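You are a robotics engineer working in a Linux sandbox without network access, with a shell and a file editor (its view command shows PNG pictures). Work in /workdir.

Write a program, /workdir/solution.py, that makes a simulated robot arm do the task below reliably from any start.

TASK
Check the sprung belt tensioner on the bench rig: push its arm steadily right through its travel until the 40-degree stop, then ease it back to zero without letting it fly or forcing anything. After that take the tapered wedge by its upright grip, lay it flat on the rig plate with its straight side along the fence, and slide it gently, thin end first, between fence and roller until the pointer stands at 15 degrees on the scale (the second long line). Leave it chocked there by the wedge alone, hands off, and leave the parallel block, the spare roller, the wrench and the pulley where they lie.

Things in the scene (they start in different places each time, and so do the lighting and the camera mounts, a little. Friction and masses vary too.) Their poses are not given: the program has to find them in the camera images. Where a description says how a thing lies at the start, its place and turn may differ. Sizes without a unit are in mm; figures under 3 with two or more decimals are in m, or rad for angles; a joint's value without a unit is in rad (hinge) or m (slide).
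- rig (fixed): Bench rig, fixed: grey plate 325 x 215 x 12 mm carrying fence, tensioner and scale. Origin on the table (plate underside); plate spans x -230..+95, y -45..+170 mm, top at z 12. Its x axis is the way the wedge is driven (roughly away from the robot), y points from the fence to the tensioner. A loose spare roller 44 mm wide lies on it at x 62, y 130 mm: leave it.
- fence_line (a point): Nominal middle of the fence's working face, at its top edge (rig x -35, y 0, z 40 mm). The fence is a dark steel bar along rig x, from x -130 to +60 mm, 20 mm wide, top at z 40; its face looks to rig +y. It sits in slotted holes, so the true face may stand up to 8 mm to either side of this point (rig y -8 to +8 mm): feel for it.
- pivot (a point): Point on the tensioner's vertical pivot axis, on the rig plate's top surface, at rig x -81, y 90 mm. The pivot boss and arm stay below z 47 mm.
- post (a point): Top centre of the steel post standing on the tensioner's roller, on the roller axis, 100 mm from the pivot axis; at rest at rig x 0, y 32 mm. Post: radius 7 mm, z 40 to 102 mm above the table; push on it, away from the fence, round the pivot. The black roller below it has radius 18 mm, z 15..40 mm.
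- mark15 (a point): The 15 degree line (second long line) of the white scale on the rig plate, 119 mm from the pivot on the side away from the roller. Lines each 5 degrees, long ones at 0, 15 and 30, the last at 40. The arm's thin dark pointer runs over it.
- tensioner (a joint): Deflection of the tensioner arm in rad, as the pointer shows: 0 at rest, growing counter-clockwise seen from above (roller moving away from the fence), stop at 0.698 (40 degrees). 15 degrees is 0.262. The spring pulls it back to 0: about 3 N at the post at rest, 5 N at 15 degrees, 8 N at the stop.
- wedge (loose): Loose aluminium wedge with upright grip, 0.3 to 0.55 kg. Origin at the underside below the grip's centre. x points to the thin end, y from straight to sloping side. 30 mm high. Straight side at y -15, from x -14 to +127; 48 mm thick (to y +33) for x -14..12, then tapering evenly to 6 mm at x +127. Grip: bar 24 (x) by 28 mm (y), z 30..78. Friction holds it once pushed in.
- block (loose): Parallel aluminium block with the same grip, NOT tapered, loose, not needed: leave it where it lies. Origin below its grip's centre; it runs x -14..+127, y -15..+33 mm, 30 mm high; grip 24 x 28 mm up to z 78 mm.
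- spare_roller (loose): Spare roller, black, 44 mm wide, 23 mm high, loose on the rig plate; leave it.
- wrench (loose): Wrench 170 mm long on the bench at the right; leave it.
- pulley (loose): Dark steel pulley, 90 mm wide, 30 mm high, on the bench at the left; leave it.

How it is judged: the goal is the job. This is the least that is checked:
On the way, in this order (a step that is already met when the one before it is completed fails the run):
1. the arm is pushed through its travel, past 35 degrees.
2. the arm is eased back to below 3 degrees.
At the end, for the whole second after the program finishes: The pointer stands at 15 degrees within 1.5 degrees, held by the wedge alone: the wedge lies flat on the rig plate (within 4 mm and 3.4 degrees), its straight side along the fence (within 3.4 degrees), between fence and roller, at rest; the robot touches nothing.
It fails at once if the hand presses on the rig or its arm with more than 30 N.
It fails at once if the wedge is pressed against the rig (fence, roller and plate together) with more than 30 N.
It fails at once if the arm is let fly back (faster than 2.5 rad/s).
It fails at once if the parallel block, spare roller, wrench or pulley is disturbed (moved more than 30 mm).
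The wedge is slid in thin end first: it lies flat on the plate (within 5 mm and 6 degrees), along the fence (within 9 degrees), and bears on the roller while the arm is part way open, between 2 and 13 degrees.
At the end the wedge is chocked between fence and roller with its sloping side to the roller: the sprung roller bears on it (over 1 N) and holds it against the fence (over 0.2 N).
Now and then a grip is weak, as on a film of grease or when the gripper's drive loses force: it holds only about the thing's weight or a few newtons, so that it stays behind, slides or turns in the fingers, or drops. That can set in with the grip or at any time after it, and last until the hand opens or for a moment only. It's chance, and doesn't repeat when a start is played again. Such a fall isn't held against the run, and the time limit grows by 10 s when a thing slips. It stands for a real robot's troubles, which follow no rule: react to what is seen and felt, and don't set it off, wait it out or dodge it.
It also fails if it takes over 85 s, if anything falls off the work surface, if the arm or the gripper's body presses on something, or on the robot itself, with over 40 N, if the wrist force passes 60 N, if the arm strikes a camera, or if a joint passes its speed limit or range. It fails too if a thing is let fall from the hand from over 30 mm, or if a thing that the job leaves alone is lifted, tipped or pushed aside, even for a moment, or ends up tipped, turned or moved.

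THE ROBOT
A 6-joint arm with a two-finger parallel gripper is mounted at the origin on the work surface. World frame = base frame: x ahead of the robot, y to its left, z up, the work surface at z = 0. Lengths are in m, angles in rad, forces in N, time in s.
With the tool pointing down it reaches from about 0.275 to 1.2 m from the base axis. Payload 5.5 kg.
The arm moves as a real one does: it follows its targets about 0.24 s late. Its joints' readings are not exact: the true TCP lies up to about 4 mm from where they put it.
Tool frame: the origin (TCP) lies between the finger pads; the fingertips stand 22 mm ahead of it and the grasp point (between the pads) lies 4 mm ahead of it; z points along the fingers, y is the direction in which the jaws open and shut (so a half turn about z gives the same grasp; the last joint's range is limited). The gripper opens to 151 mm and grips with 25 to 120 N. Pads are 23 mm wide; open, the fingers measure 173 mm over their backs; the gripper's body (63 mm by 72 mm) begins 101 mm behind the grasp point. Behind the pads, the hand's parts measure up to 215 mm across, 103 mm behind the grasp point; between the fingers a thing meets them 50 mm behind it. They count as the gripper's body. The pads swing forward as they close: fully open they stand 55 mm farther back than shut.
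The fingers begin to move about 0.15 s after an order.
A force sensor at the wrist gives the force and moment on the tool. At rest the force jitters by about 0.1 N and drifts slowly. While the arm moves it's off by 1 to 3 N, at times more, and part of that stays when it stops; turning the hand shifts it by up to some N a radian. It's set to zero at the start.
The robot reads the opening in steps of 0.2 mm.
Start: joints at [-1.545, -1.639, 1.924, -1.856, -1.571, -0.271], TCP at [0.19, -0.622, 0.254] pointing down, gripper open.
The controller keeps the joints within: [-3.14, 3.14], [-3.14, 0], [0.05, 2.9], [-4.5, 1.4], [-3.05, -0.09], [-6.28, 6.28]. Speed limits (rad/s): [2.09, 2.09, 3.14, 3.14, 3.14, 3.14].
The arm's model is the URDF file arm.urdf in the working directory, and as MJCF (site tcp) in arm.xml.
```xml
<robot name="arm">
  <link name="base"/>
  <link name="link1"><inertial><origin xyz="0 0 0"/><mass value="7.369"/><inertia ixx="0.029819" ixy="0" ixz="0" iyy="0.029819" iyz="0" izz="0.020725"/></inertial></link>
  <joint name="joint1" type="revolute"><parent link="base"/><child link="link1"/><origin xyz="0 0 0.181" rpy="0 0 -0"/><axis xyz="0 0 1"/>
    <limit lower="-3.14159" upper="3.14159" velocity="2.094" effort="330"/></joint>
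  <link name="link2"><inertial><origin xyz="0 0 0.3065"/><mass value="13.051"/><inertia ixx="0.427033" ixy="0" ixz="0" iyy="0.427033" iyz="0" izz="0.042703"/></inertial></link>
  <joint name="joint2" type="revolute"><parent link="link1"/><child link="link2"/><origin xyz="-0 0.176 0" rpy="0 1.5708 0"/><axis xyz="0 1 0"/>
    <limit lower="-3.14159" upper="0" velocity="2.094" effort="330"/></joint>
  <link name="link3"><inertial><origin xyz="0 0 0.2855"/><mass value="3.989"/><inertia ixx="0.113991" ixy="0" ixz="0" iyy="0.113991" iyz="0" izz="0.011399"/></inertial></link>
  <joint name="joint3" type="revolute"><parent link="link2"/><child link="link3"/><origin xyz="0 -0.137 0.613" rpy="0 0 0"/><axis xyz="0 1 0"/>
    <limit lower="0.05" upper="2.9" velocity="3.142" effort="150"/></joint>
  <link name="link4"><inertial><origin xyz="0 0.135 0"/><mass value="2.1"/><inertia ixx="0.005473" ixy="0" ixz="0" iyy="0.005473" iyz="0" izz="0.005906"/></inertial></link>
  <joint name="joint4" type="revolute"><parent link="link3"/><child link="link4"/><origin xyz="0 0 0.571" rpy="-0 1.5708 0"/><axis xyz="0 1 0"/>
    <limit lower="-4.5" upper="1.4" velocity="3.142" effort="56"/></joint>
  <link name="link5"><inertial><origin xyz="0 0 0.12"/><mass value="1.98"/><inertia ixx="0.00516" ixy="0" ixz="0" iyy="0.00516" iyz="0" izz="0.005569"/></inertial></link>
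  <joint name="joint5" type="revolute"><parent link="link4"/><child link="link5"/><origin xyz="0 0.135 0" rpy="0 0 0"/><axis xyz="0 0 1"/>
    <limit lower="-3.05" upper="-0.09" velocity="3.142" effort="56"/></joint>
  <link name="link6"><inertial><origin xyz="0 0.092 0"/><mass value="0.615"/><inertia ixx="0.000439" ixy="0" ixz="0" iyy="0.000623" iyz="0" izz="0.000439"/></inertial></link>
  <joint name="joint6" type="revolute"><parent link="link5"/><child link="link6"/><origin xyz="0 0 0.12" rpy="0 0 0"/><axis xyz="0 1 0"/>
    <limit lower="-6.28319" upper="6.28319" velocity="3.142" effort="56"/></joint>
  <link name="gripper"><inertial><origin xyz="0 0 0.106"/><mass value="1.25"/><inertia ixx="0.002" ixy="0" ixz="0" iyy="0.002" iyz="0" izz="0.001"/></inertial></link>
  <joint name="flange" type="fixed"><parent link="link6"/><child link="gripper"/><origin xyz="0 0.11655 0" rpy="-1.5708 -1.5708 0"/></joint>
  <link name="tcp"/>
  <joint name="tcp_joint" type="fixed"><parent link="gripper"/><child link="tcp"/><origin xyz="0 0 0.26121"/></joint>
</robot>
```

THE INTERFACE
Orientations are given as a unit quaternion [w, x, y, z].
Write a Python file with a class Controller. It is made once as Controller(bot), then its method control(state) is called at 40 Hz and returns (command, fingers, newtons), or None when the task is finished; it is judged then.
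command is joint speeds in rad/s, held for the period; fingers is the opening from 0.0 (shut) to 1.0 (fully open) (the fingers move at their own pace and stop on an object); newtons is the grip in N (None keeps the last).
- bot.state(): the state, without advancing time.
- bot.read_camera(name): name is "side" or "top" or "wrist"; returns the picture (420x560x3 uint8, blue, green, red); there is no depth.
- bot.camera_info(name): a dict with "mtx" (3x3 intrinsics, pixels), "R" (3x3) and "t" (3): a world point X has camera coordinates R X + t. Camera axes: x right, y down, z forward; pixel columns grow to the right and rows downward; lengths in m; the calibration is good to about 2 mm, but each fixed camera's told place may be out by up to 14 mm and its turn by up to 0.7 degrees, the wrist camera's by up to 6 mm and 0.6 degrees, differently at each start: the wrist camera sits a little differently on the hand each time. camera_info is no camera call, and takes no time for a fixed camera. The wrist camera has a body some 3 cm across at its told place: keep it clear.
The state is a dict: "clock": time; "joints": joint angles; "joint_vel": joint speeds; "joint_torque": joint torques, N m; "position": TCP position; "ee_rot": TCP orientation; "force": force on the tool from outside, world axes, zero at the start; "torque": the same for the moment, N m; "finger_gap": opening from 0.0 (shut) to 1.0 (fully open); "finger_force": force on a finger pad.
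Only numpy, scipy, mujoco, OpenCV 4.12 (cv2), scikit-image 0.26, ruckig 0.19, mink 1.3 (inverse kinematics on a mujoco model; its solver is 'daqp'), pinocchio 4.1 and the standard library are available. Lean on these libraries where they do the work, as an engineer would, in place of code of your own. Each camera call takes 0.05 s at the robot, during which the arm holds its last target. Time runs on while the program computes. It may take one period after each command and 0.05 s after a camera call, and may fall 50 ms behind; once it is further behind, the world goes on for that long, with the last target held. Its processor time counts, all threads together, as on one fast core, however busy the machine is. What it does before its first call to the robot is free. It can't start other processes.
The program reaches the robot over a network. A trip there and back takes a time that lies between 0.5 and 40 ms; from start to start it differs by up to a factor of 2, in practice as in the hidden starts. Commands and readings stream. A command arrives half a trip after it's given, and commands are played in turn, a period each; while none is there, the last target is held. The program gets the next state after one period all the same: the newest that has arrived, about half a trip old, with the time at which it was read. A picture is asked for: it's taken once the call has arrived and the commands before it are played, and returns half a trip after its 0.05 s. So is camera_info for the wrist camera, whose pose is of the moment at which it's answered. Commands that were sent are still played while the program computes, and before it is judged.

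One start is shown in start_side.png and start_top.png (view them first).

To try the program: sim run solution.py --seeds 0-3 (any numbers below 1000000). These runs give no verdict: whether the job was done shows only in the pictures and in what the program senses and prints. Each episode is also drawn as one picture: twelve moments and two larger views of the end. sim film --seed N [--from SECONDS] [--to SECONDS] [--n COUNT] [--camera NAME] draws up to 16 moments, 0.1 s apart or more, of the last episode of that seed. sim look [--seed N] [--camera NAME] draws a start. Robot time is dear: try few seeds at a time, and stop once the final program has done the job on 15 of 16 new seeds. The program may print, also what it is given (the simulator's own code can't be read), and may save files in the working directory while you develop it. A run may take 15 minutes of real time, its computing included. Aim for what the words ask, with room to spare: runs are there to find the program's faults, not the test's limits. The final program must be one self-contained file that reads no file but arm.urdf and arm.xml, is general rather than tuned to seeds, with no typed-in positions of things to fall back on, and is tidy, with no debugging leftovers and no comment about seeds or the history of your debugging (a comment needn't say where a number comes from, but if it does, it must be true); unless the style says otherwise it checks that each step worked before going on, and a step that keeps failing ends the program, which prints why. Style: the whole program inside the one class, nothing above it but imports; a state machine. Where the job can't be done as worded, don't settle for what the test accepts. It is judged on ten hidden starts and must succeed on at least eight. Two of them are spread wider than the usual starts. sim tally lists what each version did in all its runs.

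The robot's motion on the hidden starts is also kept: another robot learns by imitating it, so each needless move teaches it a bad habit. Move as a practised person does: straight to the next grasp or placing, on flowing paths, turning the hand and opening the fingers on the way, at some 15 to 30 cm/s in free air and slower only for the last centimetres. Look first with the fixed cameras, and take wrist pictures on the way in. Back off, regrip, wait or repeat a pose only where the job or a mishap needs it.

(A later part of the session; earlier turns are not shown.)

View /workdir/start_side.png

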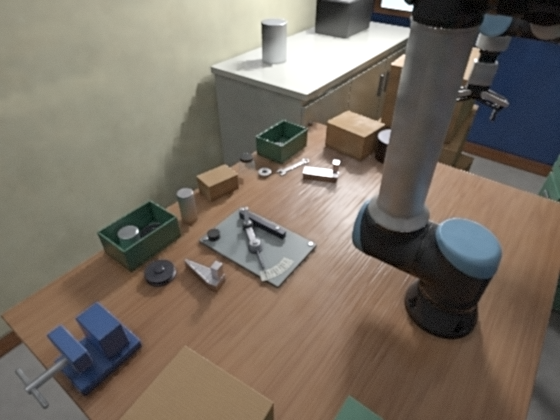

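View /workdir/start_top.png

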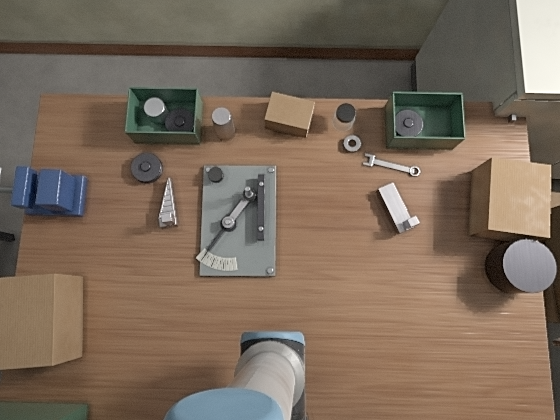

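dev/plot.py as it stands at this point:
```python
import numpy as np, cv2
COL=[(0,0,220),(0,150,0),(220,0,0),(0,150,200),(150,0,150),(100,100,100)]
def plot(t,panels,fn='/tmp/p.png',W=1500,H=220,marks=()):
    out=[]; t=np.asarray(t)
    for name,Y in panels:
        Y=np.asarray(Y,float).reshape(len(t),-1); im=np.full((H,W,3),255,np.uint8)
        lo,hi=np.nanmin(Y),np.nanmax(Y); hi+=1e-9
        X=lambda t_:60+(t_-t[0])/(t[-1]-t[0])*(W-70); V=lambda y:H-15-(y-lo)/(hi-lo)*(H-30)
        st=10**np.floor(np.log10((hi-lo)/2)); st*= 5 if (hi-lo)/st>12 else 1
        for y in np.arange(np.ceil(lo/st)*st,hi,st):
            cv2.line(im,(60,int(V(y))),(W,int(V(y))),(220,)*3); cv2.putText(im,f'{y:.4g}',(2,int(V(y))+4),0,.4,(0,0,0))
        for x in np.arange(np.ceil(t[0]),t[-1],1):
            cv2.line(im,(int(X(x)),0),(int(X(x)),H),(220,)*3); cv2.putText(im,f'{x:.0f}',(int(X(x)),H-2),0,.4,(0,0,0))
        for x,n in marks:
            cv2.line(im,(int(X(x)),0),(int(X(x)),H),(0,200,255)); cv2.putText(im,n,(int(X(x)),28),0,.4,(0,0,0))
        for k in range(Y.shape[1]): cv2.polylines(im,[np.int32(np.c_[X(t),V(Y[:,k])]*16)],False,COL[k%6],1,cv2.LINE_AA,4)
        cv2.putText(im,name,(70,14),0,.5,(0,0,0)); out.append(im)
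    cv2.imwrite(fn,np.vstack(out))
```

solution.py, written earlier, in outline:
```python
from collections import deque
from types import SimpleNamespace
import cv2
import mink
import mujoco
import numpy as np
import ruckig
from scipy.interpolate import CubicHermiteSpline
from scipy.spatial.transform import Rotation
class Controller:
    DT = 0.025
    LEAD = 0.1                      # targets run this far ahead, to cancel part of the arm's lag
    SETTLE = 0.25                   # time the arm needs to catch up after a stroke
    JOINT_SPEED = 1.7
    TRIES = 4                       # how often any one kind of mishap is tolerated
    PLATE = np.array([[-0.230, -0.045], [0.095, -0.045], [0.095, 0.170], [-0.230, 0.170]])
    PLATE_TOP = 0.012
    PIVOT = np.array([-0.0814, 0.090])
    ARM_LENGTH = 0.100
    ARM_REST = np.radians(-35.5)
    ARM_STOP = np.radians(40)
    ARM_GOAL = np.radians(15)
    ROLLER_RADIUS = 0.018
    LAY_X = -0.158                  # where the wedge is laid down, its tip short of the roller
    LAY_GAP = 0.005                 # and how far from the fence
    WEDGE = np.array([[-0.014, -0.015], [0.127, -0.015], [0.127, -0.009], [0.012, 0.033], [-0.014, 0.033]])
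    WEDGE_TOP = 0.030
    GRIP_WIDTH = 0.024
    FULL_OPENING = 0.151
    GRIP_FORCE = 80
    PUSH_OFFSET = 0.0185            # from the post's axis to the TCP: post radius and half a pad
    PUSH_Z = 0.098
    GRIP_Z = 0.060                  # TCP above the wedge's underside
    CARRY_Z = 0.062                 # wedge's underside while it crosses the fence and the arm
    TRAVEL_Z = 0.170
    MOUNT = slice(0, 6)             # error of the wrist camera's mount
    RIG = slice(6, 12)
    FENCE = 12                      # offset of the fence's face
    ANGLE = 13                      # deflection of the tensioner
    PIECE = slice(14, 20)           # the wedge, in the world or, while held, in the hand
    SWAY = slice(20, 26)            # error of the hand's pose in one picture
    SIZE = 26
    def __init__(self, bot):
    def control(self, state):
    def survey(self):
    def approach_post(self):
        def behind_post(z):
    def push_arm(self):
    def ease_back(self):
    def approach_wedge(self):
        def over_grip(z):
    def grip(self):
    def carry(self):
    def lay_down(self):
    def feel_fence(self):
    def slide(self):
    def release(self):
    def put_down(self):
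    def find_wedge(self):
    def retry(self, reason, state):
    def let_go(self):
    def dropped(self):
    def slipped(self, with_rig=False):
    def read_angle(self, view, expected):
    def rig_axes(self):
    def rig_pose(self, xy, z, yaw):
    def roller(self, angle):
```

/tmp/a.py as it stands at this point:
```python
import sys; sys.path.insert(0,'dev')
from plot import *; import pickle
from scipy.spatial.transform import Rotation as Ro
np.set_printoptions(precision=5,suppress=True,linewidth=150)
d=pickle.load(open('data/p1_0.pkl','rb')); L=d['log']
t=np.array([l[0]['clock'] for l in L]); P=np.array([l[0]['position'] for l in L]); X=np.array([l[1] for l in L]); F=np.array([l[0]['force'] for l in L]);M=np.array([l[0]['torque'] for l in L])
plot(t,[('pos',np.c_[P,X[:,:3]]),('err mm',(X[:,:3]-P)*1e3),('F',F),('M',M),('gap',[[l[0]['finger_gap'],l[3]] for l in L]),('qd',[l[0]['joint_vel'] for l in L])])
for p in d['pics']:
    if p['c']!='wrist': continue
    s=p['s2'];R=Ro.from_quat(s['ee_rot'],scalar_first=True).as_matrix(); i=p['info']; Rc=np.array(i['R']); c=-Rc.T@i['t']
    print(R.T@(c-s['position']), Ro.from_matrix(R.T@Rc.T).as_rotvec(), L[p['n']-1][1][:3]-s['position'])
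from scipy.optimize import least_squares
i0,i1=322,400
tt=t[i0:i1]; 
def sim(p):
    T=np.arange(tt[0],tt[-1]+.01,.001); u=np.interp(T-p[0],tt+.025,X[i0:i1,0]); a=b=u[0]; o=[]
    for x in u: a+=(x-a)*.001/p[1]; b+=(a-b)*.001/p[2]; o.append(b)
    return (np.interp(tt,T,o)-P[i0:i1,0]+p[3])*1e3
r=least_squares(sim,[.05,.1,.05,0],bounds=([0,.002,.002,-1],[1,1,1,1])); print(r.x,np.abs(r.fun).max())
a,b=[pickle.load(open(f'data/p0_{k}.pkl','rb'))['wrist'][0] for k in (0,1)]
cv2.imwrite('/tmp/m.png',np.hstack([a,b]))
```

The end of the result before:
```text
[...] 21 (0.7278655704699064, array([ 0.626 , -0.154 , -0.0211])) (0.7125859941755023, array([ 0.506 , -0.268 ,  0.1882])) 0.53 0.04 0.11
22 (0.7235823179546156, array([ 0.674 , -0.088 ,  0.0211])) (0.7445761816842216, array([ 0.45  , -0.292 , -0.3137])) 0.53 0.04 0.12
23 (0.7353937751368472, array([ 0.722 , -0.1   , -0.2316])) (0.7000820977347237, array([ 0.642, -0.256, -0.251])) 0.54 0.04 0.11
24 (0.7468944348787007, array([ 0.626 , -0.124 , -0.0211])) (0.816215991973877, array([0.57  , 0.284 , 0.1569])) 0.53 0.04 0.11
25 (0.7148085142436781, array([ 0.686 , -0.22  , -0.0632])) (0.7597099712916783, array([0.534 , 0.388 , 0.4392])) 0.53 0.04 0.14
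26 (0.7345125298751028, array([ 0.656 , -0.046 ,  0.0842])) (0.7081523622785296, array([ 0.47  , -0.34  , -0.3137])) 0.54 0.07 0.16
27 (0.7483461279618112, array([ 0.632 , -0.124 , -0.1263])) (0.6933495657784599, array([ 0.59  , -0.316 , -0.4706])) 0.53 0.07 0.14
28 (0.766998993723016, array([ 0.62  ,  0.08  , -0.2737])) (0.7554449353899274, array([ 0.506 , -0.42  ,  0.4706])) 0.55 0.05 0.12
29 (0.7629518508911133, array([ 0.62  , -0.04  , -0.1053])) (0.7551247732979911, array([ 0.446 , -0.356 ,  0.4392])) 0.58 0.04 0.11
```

```bash
cd /workdir; cat > dev/wrap.py <<'E'


import pickle, os, time
_Base=Controller
class _Bot:
    def __init__(s,b): s.b=b; s.im=None
    def state(s): return s.b.state()
    def camera_info(s,n): return s.b.camera_info(n)
    def read_camera(s,n): s.im=s.b.read_camera(n); return s.im
class Controller(_Base):
    def __init__(s,bot):
        s.L=[]; s.F=[]; s.V=[]; s.t_state=None
        np.set_printoptions(precision=2,suppress=True,linewidth=200)
        super().__init__(_Bot(bot))
    def _keep(s,v):
        s.V.append(dict({k:x for k,x in vars(v).items() if k!='channels'},im=s.bot.im,t=s.now['clock'],state=s.state.__name__)); v.id=len(s.V)-1; return v
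    def wrist_view(s): return s._keep(super().wrist_view())
    def fixed_view(s,n): return s._keep(super().fixed_view(n))
    def fit(s,view,parts,gates):
        x0,c0=s.x.copy(),s.cov.copy(); t=time.process_time(); r=super().fit(view,parts,gates)
        s.F.append(dict(v=view.id,parts=parts,gates=gates,x0=x0,c0=c0,x=s.x.copy(),held=s.held,seen=r,dt=time.process_time()-t)); return r
    def hook(s,st): pass
    def control(s,st):
        s.hook(st)
        try: r=super().control(st)
        except Exception:
            import traceback; traceback.print_exc(); print(traceback.format_exc()); r=None
        if r is not None: s.L.append(dict(st=st,pose=s.pose.copy(),state=s.state.__name__,tare=s.tare.copy(),x=s.x.copy(),opening=s.opening))
        name=s.state.__name__ if r is not None else None
        if r is None or name!=s.t_state or len(s.L)%80==0 and DUMP_OFTEN:
            if r is None or DUMP_OFTEN:
                key=f"{s.rough0[0]:.3f}_{s.rough0[1]:.3f}" if hasattr(s,'rough0') else None
                if key: pickle.dump(dict(L=s.L,F=s.F,V=s.V,mount=s.mount),open(f'/workdir/data/run_{key}.pkl','wb'))
                if r is None: print('log',key)
            s.t_state=name
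        if not hasattr(s,'rough0') and hasattr(s,'rough_rig'): s.rough0=s.rough_rig.copy()
        return r
DUMP_OFTEN=True
E
cat > dev/run.sh <<'E'
#!/bin/bash
cd /workdir; cat solution.py dev/wrap.py ${2:-} > dev/logged.py; sim run dev/logged.py --seeds $1
E
chmod +x dev/run.sh
cat > dev/show.py <<'E'
import sys; sys.path[:0]=['/workdir','/workdir/dev']
import pickle,cv2,numpy as np,glob,os
from plot import plot
from solution import Controller as C
from types import SimpleNamespace as NS
np.set_printoptions(precision=1,suppress=True,linewidth=200)
p0=pickle.load(open('/workdir/data/p0_1.pkl','rb'))
class Bot:
    def state(s): return p0['st']
def load(key):
    fn=max(glob.glob(f'/workdir/data/run_{key}*.pkl'),key=os.path.getmtime); d=pickle.load(open(fn,'rb')); c=C(Bot()); c.mount=d['mount']; return d,c
def view(d,c,i):
    v=NS(**d['V'][i]); v.channels=c.channels(v.im); return v
def overlay(c,v,parts,k=1):
    im=cv2.resize(v.im,None,fx=k,fy=k,interpolation=cv2.INTER_CUBIC)
    for p in parts:
        px=c.project(v,c.x,p,c.edges[p].points); h=c.hidden(v,p,px); P,n,m,_=c.match(v,p,3)
        for u in px[~h]: cv2.circle(im,tuple(np.int32(((u+.5)*k-.5)*16)),16,(0,0,255),-1,cv2.LINE_AA,4)
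        for u in c.project(v,c.x,p,P[abs(m)<1.5]): cv2.circle(im,tuple(np.int32(((u+.5)*k-.5)*16)),17,(0,255,0),-1,cv2.LINE_AA,4)
    return im
def mosaic(ims,n,fn='/tmp/m.png'):
    ims=list(ims)
    while len(ims)%n: ims.append(ims[0]*0)
    cv2.imwrite(fn,np.vstack([np.hstack(ims[i:i+n]) for i in range(0,len(ims),n)]))
def line(f,x,seen): return f"mount{x[:6]*1e3} rig{x[6:12]*1e3} fence {x[12]*1e3:.1f} ang {np.degrees(x[13]):.2f} w{x[14:20]*1e3} "+' '.join(f'{k[:4]}{v:.2f}' for k,v in seen.items())
if __name__=='__main__':
    d,c=load(sys.argv[1] if len(sys.argv)>1 else ''); ims=[]
    for f in d['F']:
        v=view(d,c,f['v']); c.x=f['x']; c.held=f['held']
        print(f"{v.t:5.1f} {v.state[:10]:10} {f['dt']*1e3:3.0f}ms",line(f,f['x'],f['seen']))
        im=overlay(c,v,f['parts']); cv2.putText(im,f'{v.t:.1f} {v.state}',(5,410),0,.6,(255,255,255),2); ims.append(im)
    mosaic(ims[-20:],4)
    L=d['L']
    if len(sys.argv)>2: L=[l for l in L if float(sys.argv[2])<=l['st']['clock']<=float(sys.argv[3])]
    t=[l['st']['clock'] for l in L]; c.x=L[-1]['x']; R=c.rig_axes()
    g=lambda k:np.array([l['st'][k] for l in L]); P=(g('position')-c.x[6:9])@R*1e3
    marks=[(b['st']['clock'],b['state']) for a,b in zip(L,L[1:]) if a['state']!=b['state']]
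    sp=np.linalg.norm(np.gradient(P,t,axis=0),axis=1)
    plot(t,[('pos',P),('speed',sp),('F',(g('force')-[l['tare'] for l in L])@R),('M',g('torque')@R),('gap',g('finger_gap')*151),('ff',g('finger_force'))],marks=marks,W=1900)
E
dev/run.sh 0-0; python3 dev/show.py
```

View /tmp/m.png

View /tmp/p.png

```text
seed 0: ran (28.16 s, 0.39 s of it while the program computed)
  peaks (forces smoothed over 0.04 s; joint_speed as a share of its limit): {'wrist_N': 12.99, 'joint_speed': 0.27}
  printed:
    Done: the wedge holds the pointer at 15.3 degrees.
    log 0.578_-0.070
seed 0 drawn, picture: /workdir/pics/film_4_0.png
1 run
  2.5 approach_p  20ms mount[-0.9 -3.3 -2.   2.2 -0.6  0.1] rig[ 578.   -70.     0.     0.     0.  -273.7] fence 0.0 ang 0.00 w[ 474.  396.    0.    0.    0. -251.] fing1.00
  2.9 approach_p  68ms mount[-1.4 -3.8  1.6  0.2  1.3  1.7] rig[ 575.7  -70.2    2.7    0.6   -0.  -235.6] fence 0.0 ang 0.00 w[ 474.  396.    0.    0.    0. -251.] plat0.96
  3.6 approach_p 136ms mount[-1.8 -4.3  1.  -1.   3.9  3. ] rig[ 576.4  -70.8    2.7    1.2    0.2 -235.2] fence 3.4 ang 0.01 w[ 474.  396.    0.    0.    0. -251.] plat0.94 fenc0.90 arm0.67 fing0.64
 11.8 ease_back   88ms mount[-2.  -4.8  1.  -3.3  4.8  3.5] rig[ 576.1  -71.2    2.7    1.7    0.  -234.5] fence 3.3 ang 0.69 w[ 472.4  395.2    0.     0.     0.  -251. ] plat1.00 arm0.72
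 13.8 approach_w  28ms mount[-1.9 -4.8  3.1 -3.3  4.6  3.5] rig[ 575.5  -71.6    0.9    1.7   -0.  -234.5] fence 3.3 ang 0.69 w[ 463.8  397.6    1.6   -0.3   -0.3 -237.8] wedg0.79
 14.4 approach_w  60ms mount[-1.8 -4.7  4.7 -3.   4.2  3.4] rig[ 575.1  -71.8   -0.4    1.8   -0.  -234.5] fence 3.4 ang 0.69 w[ 463.2  398.1    2.7   -0.6   -0.8 -235.7] wedg0.84 grip0.41
 16.4 carry       52ms mount[-1.8 -4.7  4.8 -2.9  4.1  3.3] rig[ 575.   -71.8   -0.5    1.9    0.  -234.4] fence 3.4 ang 0.69 w[  0.6   0.3 -58.4  -8.3  31.7  -2.7] wedg0.92 grip0.20
 16.4 carry       36ms mount[-1.5 -4.7  5.7 -3.3  3.   7.1] rig[ 574.6  -72.1   -1.2    1.7    0.  -238.4] fence 3.4 ang 0.69 w[  0.2   0.3 -60.4  -0.4   1.1   0.7] wedg0.81 grip0.20
 18.6 carry       64ms mount[-1.5 -4.7  5.5 -3.2  2.8  6.9] rig[ 574.7  -71.9   -1.1    1.8    0.1 -238.2] fence 3.4 ang 0.69 w[  1.   -1.  -60.2  -8.8  42.9  -6.8] wedg0.92 grip0.20
 18.6 carry       96ms mount[-1.4 -4.5  5.4 -2.5  2.6  8.1] rig[ 575.2  -71.9   -1.1    1.7   -0.3 -239.6] fence 3.5 ang 0.68 w[  0.2   0.3 -60.4   0.7   1.    0.5] wedg0.73 grip0.20 plat0.92 fenc0.47
 24.2 slide       92ms mount[-1.6 -4.4  5.1 -1.7  3.5  8. ] rig[ 575.7  -72.3   -1.4    1.8   -1.1 -239.3] fence 3.5 ang 9.88 w[  0.3   0.3 -60.3   0.5   0.9   0.6] plat1.00 arm0.68
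 25.3 slide       96ms mount[-1.6 -4.5  5.  -2.1  3.3  8.2] rig[ 575.6  -72.5   -1.4    2.    -1.2 -239.3] fence 3.5 ang 15.21 w[  0.3   0.3 -60.3   0.3   0.8   0.5] plat1.00 arm0.76
 26.8 release     52ms mount[-1.5 -4.3  4.9 -1.4  2.9  8.2] rig[ 575.7  -72.5   -1.5    2.4   -1.5 -239.3] fence 3.5 ang 15.26 w[ 538.4  -42.9   15.4    0.     0.  -240.1] plat0.98 arm0.76
```

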